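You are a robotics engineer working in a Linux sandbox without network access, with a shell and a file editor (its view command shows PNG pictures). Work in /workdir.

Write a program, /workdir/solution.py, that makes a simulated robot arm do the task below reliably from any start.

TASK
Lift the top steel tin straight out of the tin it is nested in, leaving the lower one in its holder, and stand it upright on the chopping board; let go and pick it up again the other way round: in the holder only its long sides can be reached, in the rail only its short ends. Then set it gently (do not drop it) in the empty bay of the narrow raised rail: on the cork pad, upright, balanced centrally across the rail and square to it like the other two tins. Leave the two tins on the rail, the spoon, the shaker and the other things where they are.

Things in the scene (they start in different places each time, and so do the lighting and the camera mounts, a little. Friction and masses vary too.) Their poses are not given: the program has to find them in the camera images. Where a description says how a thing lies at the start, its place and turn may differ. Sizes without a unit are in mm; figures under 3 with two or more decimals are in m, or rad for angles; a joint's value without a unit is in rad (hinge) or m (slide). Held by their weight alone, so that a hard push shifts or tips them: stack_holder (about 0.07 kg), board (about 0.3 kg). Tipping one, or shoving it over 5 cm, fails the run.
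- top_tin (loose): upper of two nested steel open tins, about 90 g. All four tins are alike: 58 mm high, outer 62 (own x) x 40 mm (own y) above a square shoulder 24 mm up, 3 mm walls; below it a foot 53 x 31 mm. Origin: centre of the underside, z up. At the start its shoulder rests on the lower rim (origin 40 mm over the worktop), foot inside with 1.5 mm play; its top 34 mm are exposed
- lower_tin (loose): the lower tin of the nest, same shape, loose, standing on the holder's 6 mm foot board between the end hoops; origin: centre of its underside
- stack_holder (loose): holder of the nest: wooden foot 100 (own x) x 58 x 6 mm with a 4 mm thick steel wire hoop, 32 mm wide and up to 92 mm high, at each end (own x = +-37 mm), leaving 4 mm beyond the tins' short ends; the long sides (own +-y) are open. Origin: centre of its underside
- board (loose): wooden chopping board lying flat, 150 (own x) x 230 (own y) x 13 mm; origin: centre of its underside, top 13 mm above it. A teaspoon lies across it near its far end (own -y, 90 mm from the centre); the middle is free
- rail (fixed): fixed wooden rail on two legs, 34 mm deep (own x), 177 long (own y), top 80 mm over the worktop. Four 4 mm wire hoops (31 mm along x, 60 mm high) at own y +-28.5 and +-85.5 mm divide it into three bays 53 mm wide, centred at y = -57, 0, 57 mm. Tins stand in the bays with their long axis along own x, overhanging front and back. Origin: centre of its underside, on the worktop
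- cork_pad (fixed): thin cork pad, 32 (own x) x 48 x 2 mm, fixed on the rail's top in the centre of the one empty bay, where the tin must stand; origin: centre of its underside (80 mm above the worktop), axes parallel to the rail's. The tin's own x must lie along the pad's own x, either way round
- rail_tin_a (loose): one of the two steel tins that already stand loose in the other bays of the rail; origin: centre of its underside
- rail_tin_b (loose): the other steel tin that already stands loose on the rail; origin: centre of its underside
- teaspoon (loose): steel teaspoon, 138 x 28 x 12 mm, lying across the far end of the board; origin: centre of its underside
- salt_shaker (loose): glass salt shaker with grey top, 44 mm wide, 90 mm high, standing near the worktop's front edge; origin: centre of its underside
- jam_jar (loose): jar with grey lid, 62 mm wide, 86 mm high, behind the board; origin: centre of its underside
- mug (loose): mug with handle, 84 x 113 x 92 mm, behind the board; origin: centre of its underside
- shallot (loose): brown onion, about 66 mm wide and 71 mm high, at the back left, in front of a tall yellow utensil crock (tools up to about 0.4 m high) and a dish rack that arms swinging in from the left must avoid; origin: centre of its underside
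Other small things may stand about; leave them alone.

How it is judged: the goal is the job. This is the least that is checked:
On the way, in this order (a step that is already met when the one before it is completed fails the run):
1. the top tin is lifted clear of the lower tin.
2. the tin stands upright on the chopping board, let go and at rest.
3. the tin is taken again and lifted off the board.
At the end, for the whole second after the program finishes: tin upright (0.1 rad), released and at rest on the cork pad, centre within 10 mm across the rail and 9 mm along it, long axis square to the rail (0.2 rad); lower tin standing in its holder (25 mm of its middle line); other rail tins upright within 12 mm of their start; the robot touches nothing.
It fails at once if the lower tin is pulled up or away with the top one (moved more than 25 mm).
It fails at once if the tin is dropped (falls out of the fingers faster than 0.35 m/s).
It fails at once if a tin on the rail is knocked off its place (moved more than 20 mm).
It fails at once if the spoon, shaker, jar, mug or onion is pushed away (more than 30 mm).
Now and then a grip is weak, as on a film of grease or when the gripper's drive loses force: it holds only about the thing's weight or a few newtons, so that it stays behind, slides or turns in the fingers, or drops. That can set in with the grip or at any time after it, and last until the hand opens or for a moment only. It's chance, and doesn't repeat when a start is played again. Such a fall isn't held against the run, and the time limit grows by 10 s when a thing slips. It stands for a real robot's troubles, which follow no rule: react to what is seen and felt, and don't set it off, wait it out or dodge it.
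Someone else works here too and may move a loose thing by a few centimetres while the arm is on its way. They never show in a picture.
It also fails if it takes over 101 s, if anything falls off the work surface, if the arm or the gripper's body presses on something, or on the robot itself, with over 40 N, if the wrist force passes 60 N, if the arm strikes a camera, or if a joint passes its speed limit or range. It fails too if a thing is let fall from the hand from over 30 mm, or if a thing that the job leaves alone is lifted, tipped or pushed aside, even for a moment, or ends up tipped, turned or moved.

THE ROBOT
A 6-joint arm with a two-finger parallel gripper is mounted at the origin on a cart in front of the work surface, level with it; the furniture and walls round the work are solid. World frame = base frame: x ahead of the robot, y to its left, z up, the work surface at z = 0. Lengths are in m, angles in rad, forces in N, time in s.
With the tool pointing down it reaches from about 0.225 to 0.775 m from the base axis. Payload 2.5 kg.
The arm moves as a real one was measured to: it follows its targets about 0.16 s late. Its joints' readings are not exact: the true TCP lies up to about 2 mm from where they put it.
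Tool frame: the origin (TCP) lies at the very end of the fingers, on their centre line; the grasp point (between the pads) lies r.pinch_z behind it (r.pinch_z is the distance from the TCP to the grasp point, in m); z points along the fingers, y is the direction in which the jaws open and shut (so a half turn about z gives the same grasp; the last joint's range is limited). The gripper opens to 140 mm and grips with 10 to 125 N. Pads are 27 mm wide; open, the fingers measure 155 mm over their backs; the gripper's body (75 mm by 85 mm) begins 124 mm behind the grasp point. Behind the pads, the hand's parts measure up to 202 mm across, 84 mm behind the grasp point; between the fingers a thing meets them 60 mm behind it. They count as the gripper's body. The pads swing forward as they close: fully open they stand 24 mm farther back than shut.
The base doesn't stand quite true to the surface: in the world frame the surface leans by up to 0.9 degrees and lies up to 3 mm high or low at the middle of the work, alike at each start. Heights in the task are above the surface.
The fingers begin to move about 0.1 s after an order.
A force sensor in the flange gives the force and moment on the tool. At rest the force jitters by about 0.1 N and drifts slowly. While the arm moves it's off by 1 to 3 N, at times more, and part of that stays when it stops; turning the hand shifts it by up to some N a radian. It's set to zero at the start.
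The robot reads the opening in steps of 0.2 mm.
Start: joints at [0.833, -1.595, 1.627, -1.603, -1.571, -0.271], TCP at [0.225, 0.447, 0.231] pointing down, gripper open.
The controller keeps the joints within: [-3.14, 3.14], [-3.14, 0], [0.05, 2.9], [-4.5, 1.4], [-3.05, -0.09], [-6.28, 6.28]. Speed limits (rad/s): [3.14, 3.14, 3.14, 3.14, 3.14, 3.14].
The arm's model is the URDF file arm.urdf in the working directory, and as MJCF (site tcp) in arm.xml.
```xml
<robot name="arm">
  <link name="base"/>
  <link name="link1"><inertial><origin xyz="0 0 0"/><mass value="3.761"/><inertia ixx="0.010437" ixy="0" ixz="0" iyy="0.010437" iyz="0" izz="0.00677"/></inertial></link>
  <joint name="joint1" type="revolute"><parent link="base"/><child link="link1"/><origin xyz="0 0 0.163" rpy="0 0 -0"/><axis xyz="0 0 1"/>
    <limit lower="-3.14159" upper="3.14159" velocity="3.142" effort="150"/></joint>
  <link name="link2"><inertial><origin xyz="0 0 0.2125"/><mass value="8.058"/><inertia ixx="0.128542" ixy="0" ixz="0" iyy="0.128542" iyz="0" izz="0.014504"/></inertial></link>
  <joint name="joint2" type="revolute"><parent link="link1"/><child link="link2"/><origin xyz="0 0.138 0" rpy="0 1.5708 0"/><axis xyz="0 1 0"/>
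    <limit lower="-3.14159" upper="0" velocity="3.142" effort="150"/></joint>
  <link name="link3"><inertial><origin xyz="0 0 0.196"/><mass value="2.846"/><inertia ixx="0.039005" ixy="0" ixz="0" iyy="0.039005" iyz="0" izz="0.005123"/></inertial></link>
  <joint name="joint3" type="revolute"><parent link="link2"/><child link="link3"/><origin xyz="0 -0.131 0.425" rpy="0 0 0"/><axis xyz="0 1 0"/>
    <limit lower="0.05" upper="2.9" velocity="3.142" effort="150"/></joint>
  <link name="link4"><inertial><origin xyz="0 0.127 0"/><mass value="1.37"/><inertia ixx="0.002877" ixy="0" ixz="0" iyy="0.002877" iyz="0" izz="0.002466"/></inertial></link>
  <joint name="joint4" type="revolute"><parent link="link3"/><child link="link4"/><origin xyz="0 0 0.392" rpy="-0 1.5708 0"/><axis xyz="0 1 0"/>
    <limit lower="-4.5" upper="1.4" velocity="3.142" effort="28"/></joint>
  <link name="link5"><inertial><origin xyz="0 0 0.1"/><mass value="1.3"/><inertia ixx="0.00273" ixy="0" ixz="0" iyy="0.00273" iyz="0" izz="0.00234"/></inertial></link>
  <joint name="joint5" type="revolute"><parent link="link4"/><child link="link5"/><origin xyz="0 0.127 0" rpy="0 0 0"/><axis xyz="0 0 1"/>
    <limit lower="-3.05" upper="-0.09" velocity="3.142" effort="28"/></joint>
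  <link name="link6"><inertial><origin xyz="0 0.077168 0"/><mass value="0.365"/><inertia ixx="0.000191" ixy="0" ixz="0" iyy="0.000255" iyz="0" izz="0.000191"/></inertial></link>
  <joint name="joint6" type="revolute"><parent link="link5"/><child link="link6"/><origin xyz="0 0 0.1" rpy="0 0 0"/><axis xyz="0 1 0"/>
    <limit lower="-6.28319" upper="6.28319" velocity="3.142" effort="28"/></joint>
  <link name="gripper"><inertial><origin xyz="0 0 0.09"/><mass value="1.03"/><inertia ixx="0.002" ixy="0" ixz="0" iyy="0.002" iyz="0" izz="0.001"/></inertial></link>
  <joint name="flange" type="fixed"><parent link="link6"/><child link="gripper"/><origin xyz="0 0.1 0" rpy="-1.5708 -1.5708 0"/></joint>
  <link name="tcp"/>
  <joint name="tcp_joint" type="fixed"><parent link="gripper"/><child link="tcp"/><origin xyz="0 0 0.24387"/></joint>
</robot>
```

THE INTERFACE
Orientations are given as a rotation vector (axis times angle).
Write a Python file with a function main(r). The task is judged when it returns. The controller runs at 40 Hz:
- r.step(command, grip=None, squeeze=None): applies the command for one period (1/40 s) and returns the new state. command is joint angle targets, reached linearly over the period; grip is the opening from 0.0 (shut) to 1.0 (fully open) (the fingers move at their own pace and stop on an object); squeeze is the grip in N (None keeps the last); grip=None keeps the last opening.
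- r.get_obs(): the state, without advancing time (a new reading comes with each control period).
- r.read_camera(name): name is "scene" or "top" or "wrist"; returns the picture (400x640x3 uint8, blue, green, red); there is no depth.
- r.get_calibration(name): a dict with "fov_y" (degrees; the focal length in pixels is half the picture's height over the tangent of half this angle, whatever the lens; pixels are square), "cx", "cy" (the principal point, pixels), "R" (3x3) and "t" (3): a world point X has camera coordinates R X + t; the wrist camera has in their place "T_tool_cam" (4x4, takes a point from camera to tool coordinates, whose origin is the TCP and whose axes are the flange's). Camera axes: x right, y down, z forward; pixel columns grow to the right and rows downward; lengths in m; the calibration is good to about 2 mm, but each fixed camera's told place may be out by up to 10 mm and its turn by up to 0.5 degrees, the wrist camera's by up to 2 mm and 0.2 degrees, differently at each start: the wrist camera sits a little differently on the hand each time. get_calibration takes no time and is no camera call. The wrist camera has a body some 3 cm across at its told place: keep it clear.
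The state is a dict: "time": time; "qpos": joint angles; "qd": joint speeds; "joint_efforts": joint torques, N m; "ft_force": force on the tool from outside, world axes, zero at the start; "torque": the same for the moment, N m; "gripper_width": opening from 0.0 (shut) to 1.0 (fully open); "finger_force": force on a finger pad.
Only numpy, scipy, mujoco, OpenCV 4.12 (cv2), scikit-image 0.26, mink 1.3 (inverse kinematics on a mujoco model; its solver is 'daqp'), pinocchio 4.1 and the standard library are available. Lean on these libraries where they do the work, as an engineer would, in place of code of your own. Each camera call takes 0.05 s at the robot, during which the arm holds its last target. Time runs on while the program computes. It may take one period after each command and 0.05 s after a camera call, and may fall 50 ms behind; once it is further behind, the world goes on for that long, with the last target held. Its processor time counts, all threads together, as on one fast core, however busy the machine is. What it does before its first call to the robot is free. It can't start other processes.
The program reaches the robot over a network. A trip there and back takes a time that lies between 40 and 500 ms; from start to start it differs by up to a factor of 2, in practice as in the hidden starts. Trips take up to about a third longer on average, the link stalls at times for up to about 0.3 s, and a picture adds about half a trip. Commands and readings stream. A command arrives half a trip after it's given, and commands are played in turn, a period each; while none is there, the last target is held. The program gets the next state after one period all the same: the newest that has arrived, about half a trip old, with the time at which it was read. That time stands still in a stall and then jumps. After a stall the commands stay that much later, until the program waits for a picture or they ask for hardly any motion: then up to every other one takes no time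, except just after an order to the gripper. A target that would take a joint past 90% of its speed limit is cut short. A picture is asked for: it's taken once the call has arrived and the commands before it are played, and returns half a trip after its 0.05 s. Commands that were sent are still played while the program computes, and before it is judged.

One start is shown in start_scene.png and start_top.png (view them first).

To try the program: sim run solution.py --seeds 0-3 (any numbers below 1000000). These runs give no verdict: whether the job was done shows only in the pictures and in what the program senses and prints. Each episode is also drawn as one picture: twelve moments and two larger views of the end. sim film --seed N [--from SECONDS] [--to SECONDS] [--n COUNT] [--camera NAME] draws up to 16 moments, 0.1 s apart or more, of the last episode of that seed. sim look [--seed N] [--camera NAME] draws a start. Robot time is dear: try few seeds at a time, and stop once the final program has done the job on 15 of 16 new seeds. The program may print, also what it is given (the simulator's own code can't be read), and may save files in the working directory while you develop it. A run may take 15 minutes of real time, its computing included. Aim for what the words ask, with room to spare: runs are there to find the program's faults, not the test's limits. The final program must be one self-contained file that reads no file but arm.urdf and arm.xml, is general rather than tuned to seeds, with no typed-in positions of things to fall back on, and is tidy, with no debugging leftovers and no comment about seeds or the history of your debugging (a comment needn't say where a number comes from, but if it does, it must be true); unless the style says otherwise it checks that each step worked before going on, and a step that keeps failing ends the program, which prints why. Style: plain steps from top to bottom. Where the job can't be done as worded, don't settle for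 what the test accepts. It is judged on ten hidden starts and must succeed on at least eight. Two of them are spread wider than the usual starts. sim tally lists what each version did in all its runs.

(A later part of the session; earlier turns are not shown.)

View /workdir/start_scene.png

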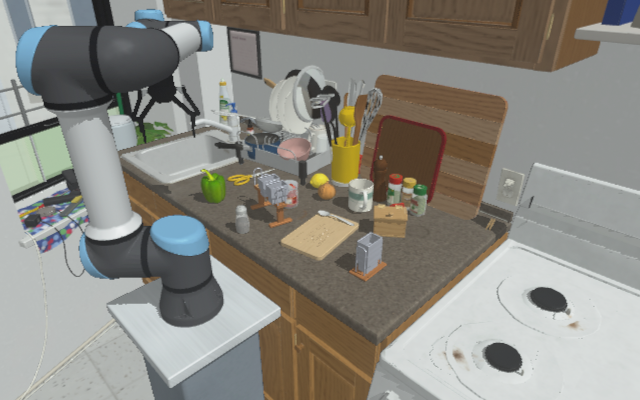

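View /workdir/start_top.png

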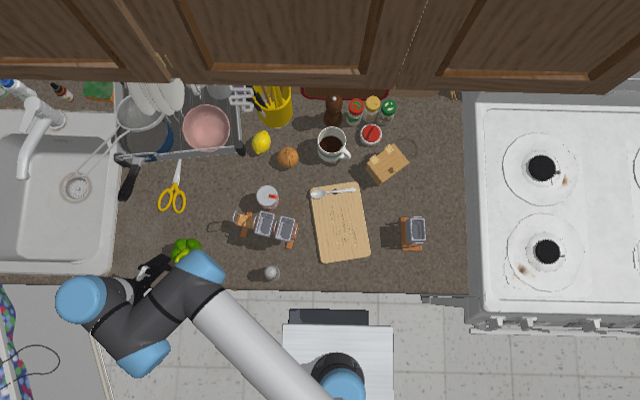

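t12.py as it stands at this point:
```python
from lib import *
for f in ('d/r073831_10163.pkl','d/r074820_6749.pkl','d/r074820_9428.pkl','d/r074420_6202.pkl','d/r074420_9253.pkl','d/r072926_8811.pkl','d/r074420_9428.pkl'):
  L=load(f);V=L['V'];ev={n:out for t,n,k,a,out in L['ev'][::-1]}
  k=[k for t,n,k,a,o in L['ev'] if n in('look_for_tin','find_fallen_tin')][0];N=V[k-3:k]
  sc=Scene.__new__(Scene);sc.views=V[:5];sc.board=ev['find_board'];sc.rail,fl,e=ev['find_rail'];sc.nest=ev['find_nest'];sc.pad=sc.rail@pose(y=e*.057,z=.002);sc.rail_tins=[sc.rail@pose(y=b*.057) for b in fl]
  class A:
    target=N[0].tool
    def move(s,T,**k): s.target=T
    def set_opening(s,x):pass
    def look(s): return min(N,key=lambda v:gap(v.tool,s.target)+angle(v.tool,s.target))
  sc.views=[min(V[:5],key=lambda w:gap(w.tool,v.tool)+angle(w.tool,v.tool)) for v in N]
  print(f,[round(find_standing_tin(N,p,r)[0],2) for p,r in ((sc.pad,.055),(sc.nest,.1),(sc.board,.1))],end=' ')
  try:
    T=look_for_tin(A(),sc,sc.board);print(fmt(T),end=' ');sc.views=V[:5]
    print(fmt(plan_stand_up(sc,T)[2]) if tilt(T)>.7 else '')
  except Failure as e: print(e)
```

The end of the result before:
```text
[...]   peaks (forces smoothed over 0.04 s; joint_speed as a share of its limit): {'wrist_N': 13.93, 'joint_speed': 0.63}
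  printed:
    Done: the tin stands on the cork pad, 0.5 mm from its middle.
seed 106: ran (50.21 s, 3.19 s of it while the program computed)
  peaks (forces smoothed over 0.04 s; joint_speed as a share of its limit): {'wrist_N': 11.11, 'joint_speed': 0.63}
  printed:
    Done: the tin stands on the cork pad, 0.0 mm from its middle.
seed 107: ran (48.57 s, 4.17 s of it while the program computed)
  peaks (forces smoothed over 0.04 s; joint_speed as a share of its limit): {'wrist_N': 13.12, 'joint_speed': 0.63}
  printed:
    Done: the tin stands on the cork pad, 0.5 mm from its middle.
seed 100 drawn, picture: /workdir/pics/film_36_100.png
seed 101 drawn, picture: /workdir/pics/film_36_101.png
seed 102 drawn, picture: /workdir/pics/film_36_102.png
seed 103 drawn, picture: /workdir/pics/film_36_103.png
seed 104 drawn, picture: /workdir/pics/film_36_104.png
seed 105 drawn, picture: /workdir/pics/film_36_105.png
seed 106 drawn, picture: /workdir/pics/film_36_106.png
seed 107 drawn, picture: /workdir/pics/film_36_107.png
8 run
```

```bash
cd /workdir; sed -i "s/    target=N\[0\].tool/    target=V[k-4].tool if '6749' in f or '8811' in f else N[0].tool/" t12.py; python t12.py | sed 's/\[.*float64([^)]*)\]//' ; cat > ends.py <<'E'
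import cv2,numpy as np,glob,sys
ims=[]
for s in sys.argv[1:]:
    im=cv2.imread(sorted(glob.glob(f'pics/film_*_{s}.png'))[-1])[675:];e=np.hstack([im[60:400,130:470],im[90:430,680:1130]]);cv2.putText(e,s,(5,25),0,.8,(0,255,255),2);ims.append(e)
cv2.imwrite('m.png',np.vstack([np.hstack(ims[i:i+2]) for i in range(0,len(ims),2)]))
E
python ends.py 100 101 102 103 104 105 106 107
```

View /workdir/m.png

```text
d/r073831_10163.pkl  <[472.45 -27.96  32.41] yaw 175.6 tilt 90.3> <[467.19   1.9   13.  ] yaw 150.0 tilt 0.0>
d/r074820_6749.pkl  <[524.72 325.86  40.  ] yaw -3.9 tilt 0.0> 
d/r074820_9428.pkl  <[ 297.79 -168.74   13.96] yaw 17.7 tilt 79.2> <[477.44  89.29  13.  ] yaw 30.0 tilt 0.0>
d/r074420_6202.pkl  <[485.69  68.04  33.7 ] yaw 2.5 tilt 89.2> <[484.11  84.99  13.  ] yaw 60.0 tilt 0.0>
d/r074420_9253.pkl  <[ 375.45 -141.15   18.27] yaw 33.1 tilt 89.3> <[483.97  -9.58  33.  ] yaw -50.0 tilt 90.0>
d/r072926_8811.pkl  <[ 374.76 -332.58   40.  ] yaw 3.9 tilt 0.0> 
d/r074420_9428.pkl  <[ 427.75 -169.73  118.28] yaw 42.3 tilt 87.8> the tin has fallen over where the hand has no room to take it
```

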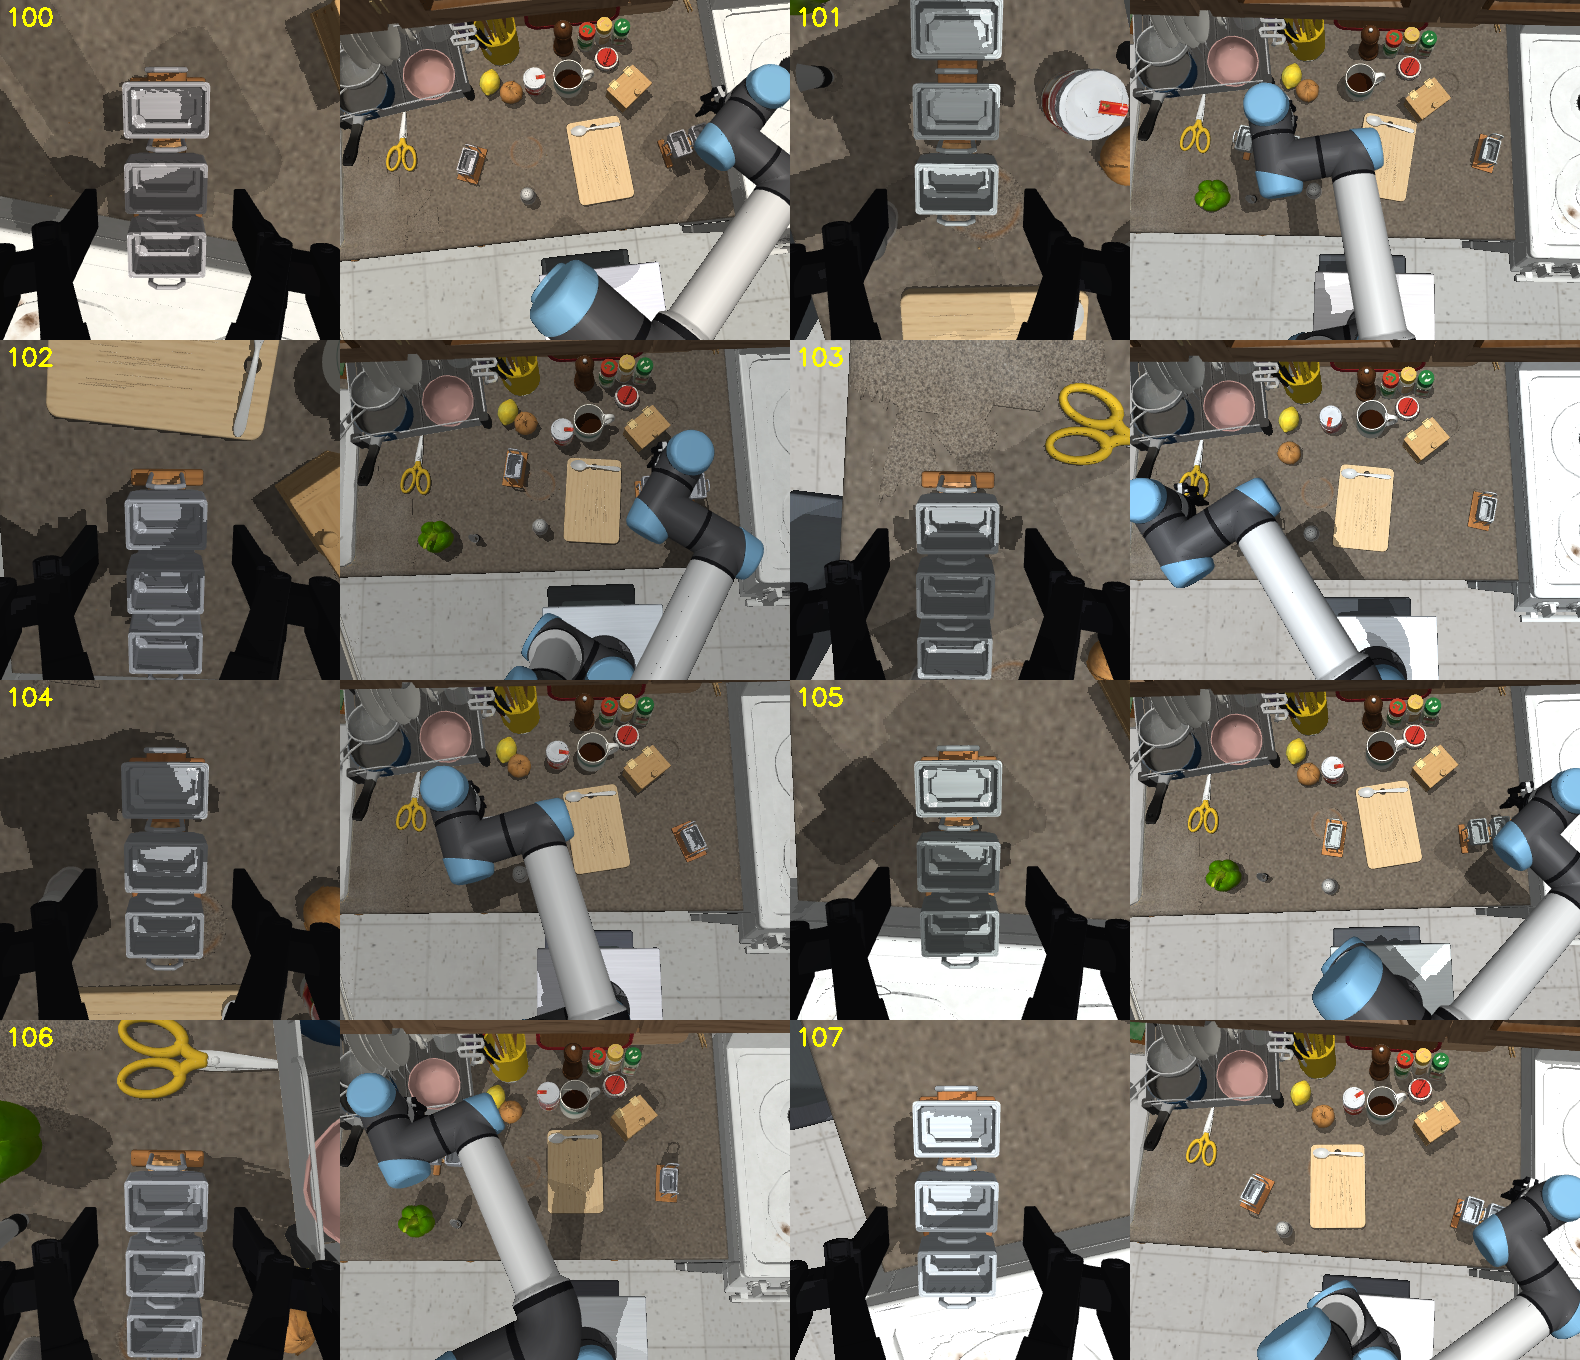

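```bash
cd /workdir; sim run solution.py --seeds 108-115 | grep -v drawn; python ends.py 108 109 110 111 112 113 114 115
```

View /workdir/m.png

```text
seed 108: ran (47.35 s, 4.45 s of it while the program computed)
  peaks (forces smoothed over 0.04 s; joint_speed as a share of its limit): {'wrist_N': 12.62, 'joint_speed': 0.63}
  printed:
    Done: the tin stands on the cork pad, 0.4 mm from its middle.
seed 109: ran (52.35 s, 4.29 s of it while the program computed)
  peaks (forces smoothed over 0.04 s; joint_speed as a share of its limit): {'wrist_N': 12.29, 'joint_speed': 0.63}
  printed:
    Done: the tin stands on the cork pad, 0.3 mm from its middle.
seed 110: ran (50.47 s, 4.68 s of it while the program computed)
  peaks (forces smoothed over 0.04 s; joint_speed as a share of its limit): {'wrist_N': 16.54, 'joint_speed': 0.63}
  printed:
    Done: the tin stands on the cork pad, 0.5 mm from its middle.
seed 111: ran (46.36 s, 4.32 s of it while the program computed)
  peaks (forces smoothed over 0.04 s; joint_speed as a share of its limit): {'wrist_N': 10.44, 'joint_speed': 0.63}
  printed:
    Done: the tin stands on the cork pad, 0.3 mm from its middle.
seed 112: ran (53.98 s, 4.4 s of it while the program computed)
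  peaks (forces smoothed over 0.04 s; joint_speed as a share of its limit): {'wrist_N': 8.62, 'joint_speed': 0.63}
  printed:
    Done: the tin stands on the cork pad, 0.1 mm from its middle.
seed 113: ran (49.5 s, 4.86 s of it while the program computed)
  peaks (forces smoothed over 0.04 s; joint_speed as a share of its limit): {'wrist_N': 9.09, 'joint_speed': 0.63}
  printed:
    Done: the tin stands on the cork pad, 0.5 mm from its middle.
seed 114: ran (50.48 s, 4.62 s of it while the program computed)
  peaks (forces smoothed over 0.04 s; joint_speed as a share of its limit): {'wrist_N': 12.52, 'joint_speed': 0.63}
  printed:
    Done: the tin stands on the cork pad, 0.5 mm from its middle.
seed 115: ran (47.14 s, 5.03 s of it while the program computed)
  peaks (forces smoothed over 0.04 s; joint_speed as a share of its limit): {'wrist_N': 9.83, 'joint_speed': 0.63}
  printed:
    Done: the tin stands on the cork pad, 0.4 mm from its middle.
8 run
```

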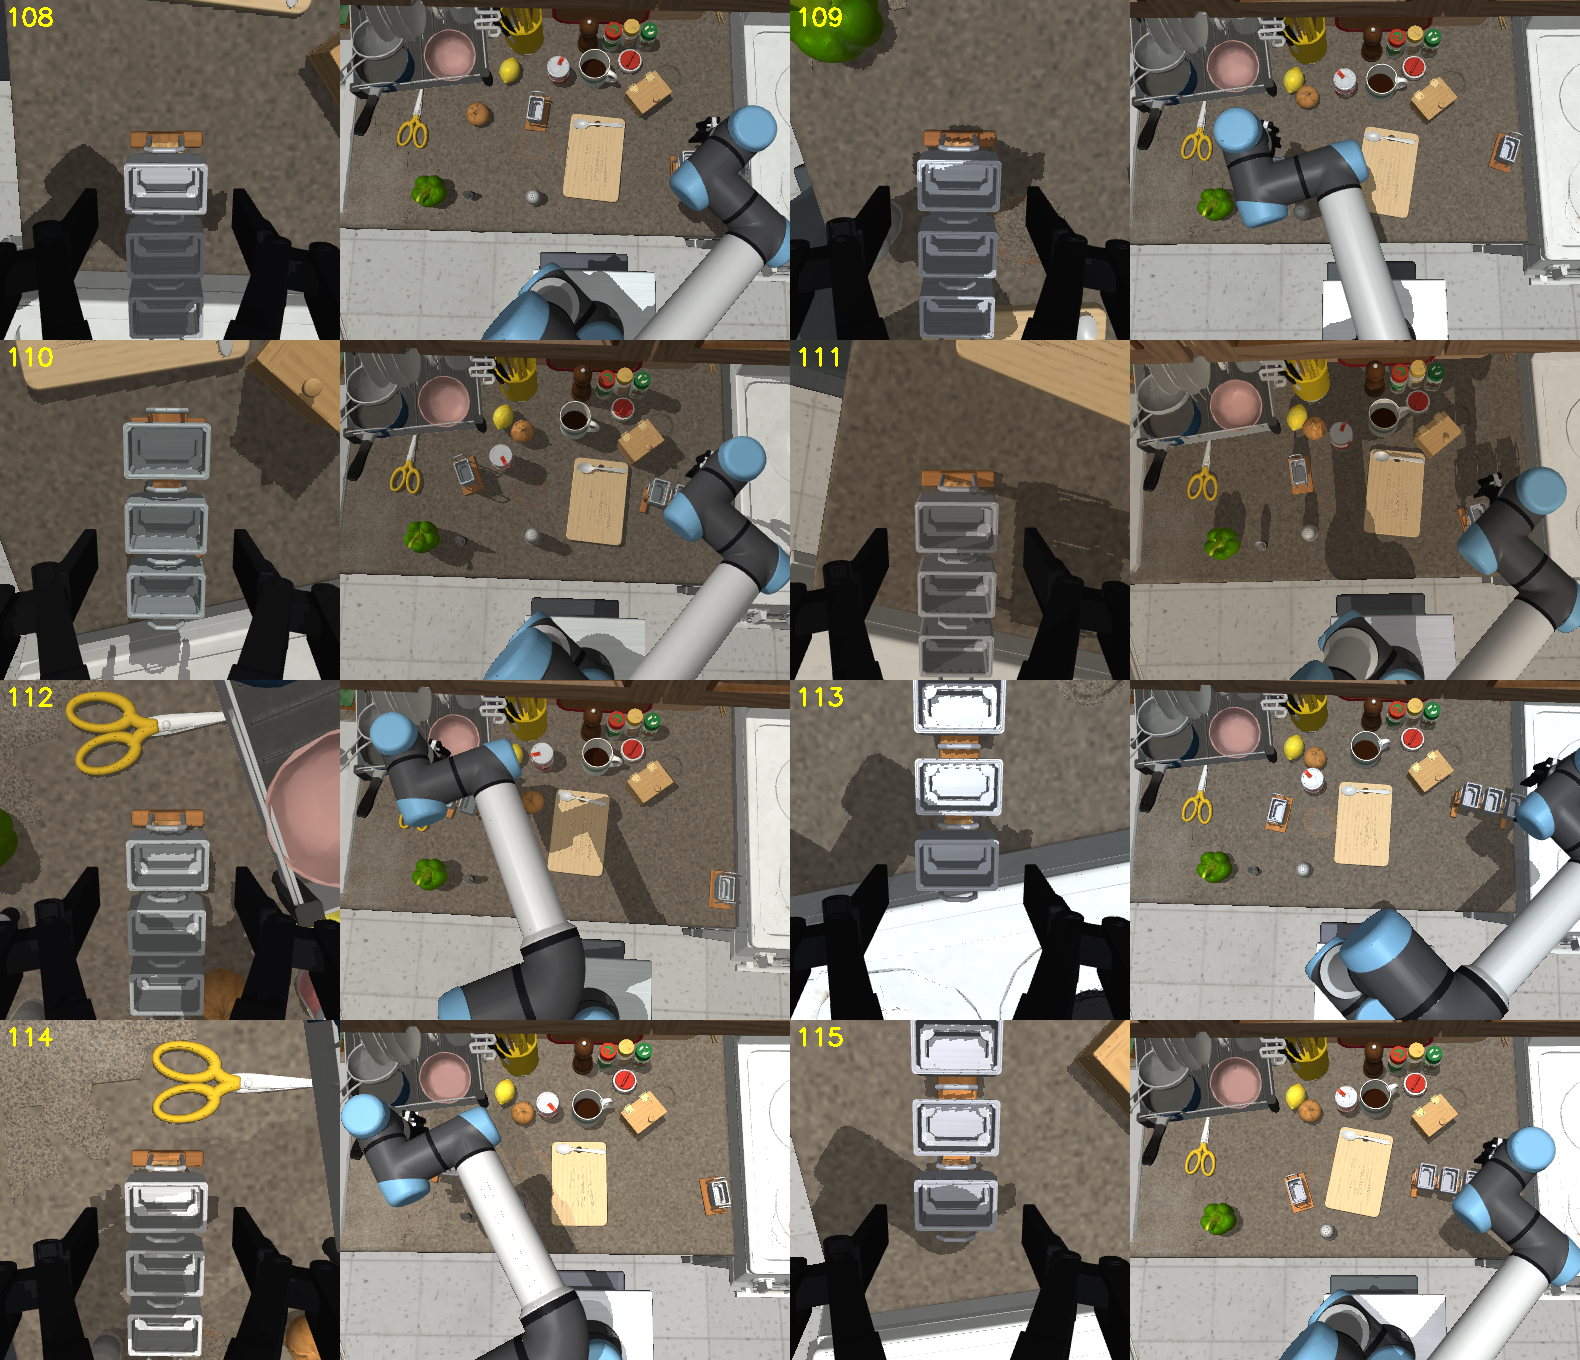

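```bash
cd /workdir; for s in 108 110 113; do sim film --seed $s --from 0 --to 46 --n 4 --camera top; done; python -c "
import cv2,numpy as np,glob
cv2.imwrite('m.png',np.vstack([cv2.imread(sorted(glob.glob(f'pics/part_*_{s}.png'))[-1]) for s in (108,110,113)]))"; sim tally | tail -25; grep -n -i -e seed -e debug -e 'print(' -e 'open(' solution.py; wc -l solution.py
```

View /workdir/m.png

```text
picture: /workdir/pics/part_3_108.png
picture: /workdir/pics/part_4_110.png
picture: /workdir/pics/part_5_113.png
version 1, probe0.py: 1 runs, on seeds 1; peak wrist force 0 N, highest fall 0 mm, largest shift of a thing to be left alone 0 mm
version 2, probe1.py: 1 runs, on seeds 1; peak wrist force 2 N, highest fall 0 mm, largest shift of a thing to be left alone 0 mm
version 3, probe2.py: 4 runs, on seeds 2,4,8,11; peak wrist force 2 N, highest fall 0 mm, largest shift of a thing to be left alone 0 mm
version 4, dev.py: 1 runs, on seeds 1; peak wrist force 60 N, highest fall 2 mm, largest shift of a thing to be left alone 0 mm
version 5, dev.py: 1 runs, on seeds 1; peak wrist force 20 N, highest fall 0 mm, largest shift of a thing to be left alone 0 mm
version 6, dev.py: 4 runs, on seeds 2-5; peak wrist force 11 N, highest fall 0 mm, largest shift of a thing to be left alone 0 mm
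version 7, dev.py: 6 runs, on seeds 6-11; peak wrist force 14 N, highest fall 0 mm, largest shift of a thing to be left alone 0 mm
version 8, devdrop.py: 2 runs, on seeds 2,4; peak wrist force 11 N, highest fall 84 mm, largest shift of a thing to be left alone 0 mm
version 9, devdrop.py: 3 runs, on seeds 4-6; peak wrist force 10 N, highest fall 118 mm, largest shift of a thing to be left alone 9 mm
version 10, devdrop.py: 3 runs, on seeds 4,7-8; peak wrist force 15 N, highest fall 44 mm, largest shift of a thing to be left alone 6 mm
version 11, devdrop.py: 2 runs, on seeds 4,8; peak wrist force 14 N, highest fall 62 mm, largest shift of a thing to be left alone 10 mm
version 12, solution.py as it stands: 16 runs, on seeds 100-115; peak wrist force 16 N, highest fall 0 mm, largest shift of a thing to be left alone 0 mm
998:            print(f"Trying again: {why}.")
1011:        print(f"Done: the tin stands on the cork pad, {gap(tin, scene.pad) * 1000:.1f} mm from its middle.")
1013:        print(f"Stopped: {why}.")
1013 solution.py
```

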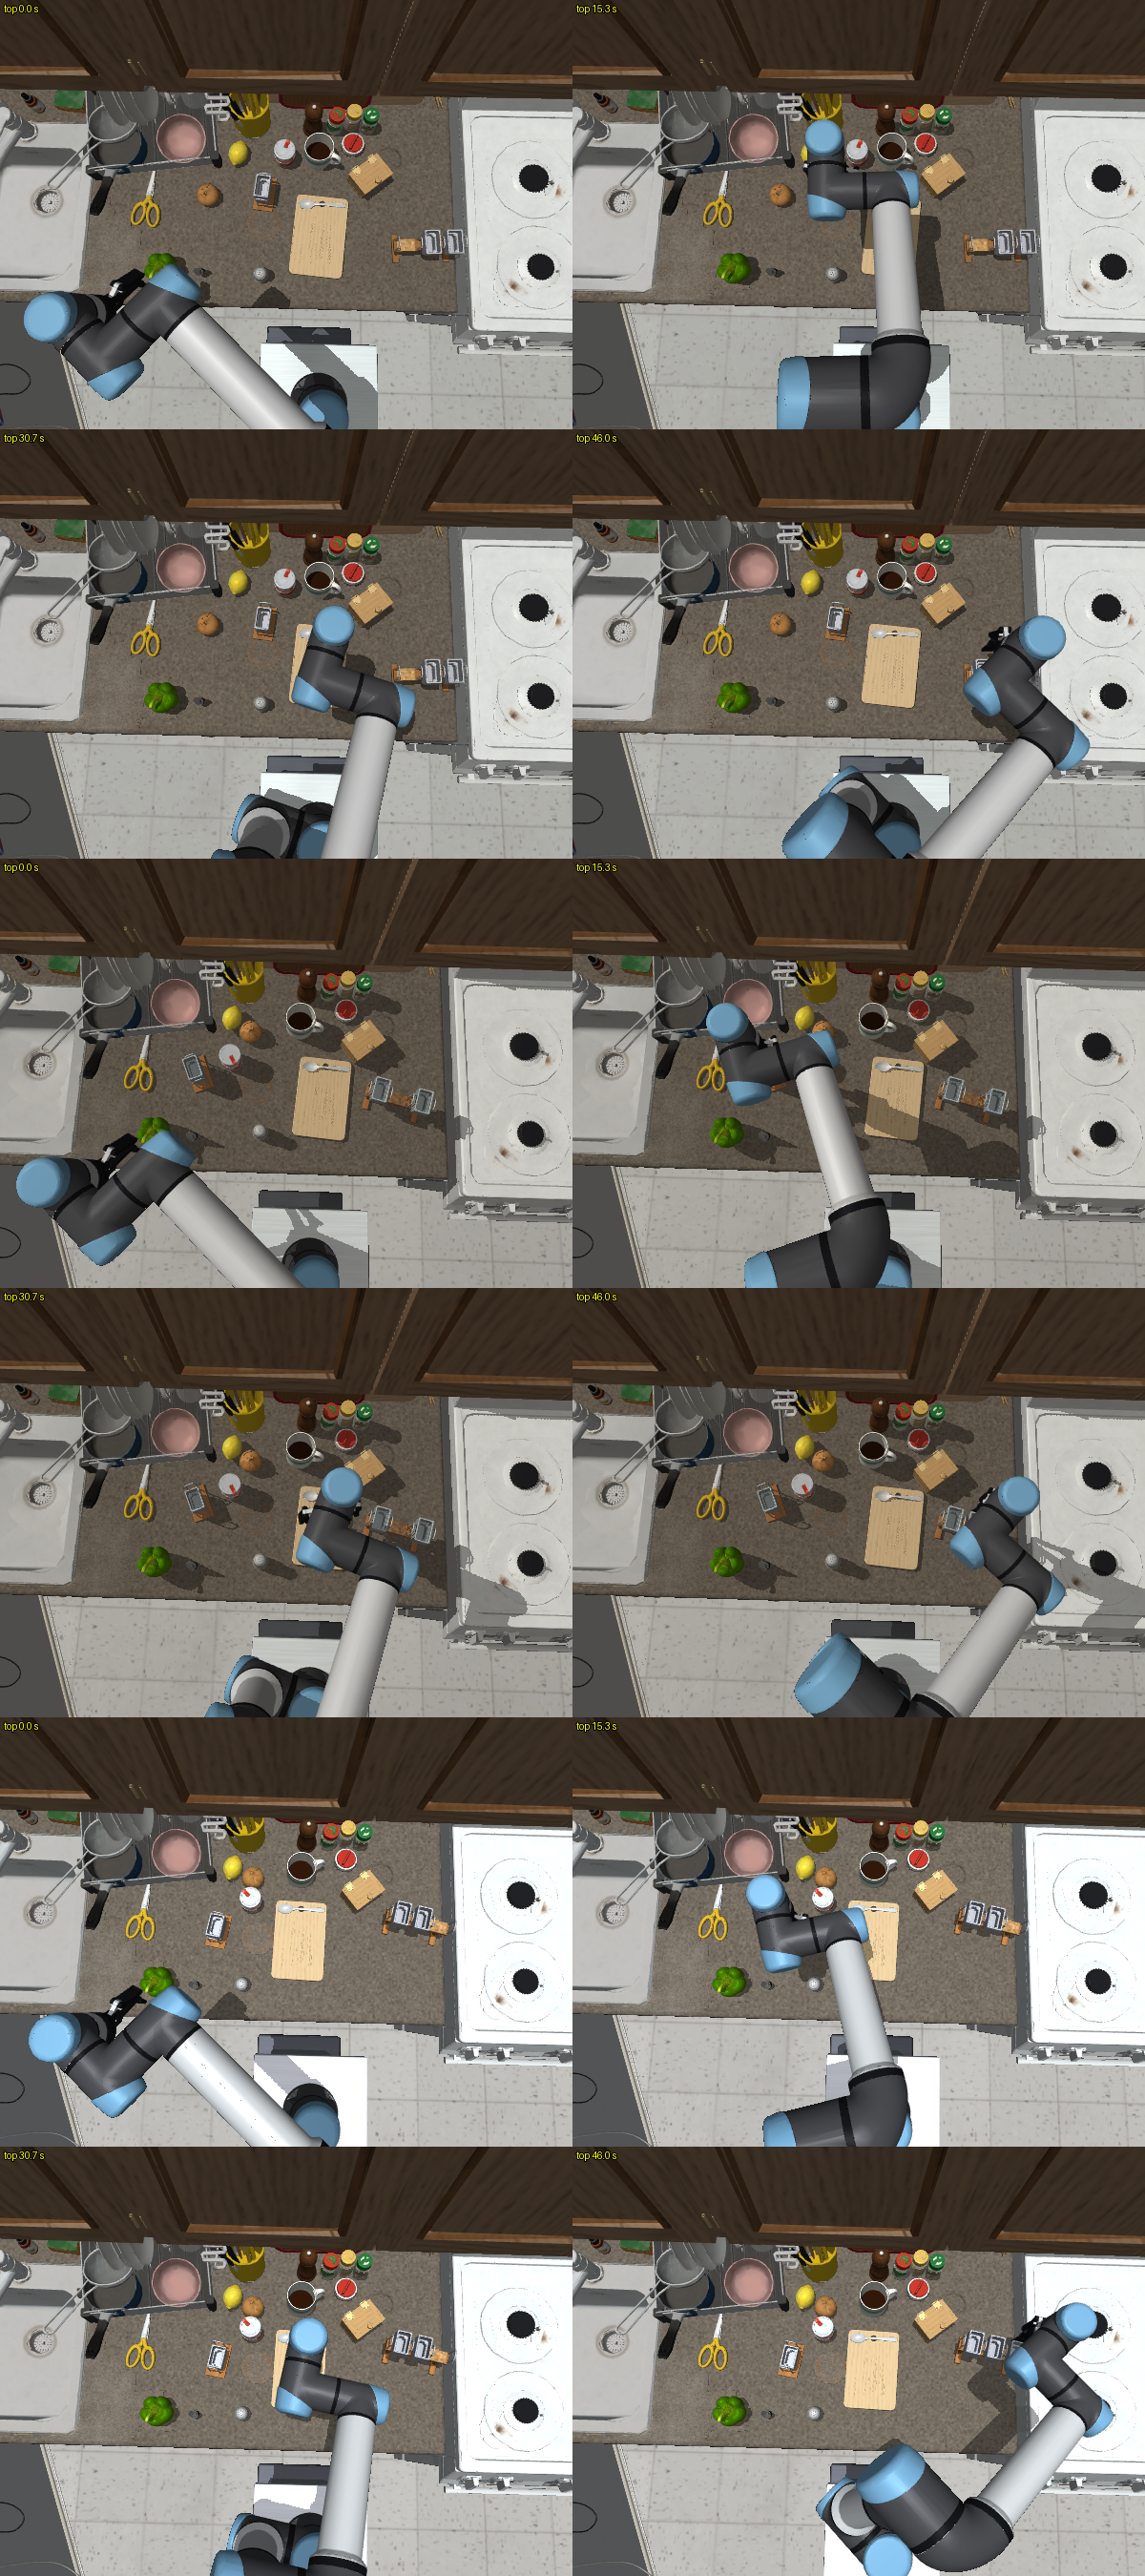

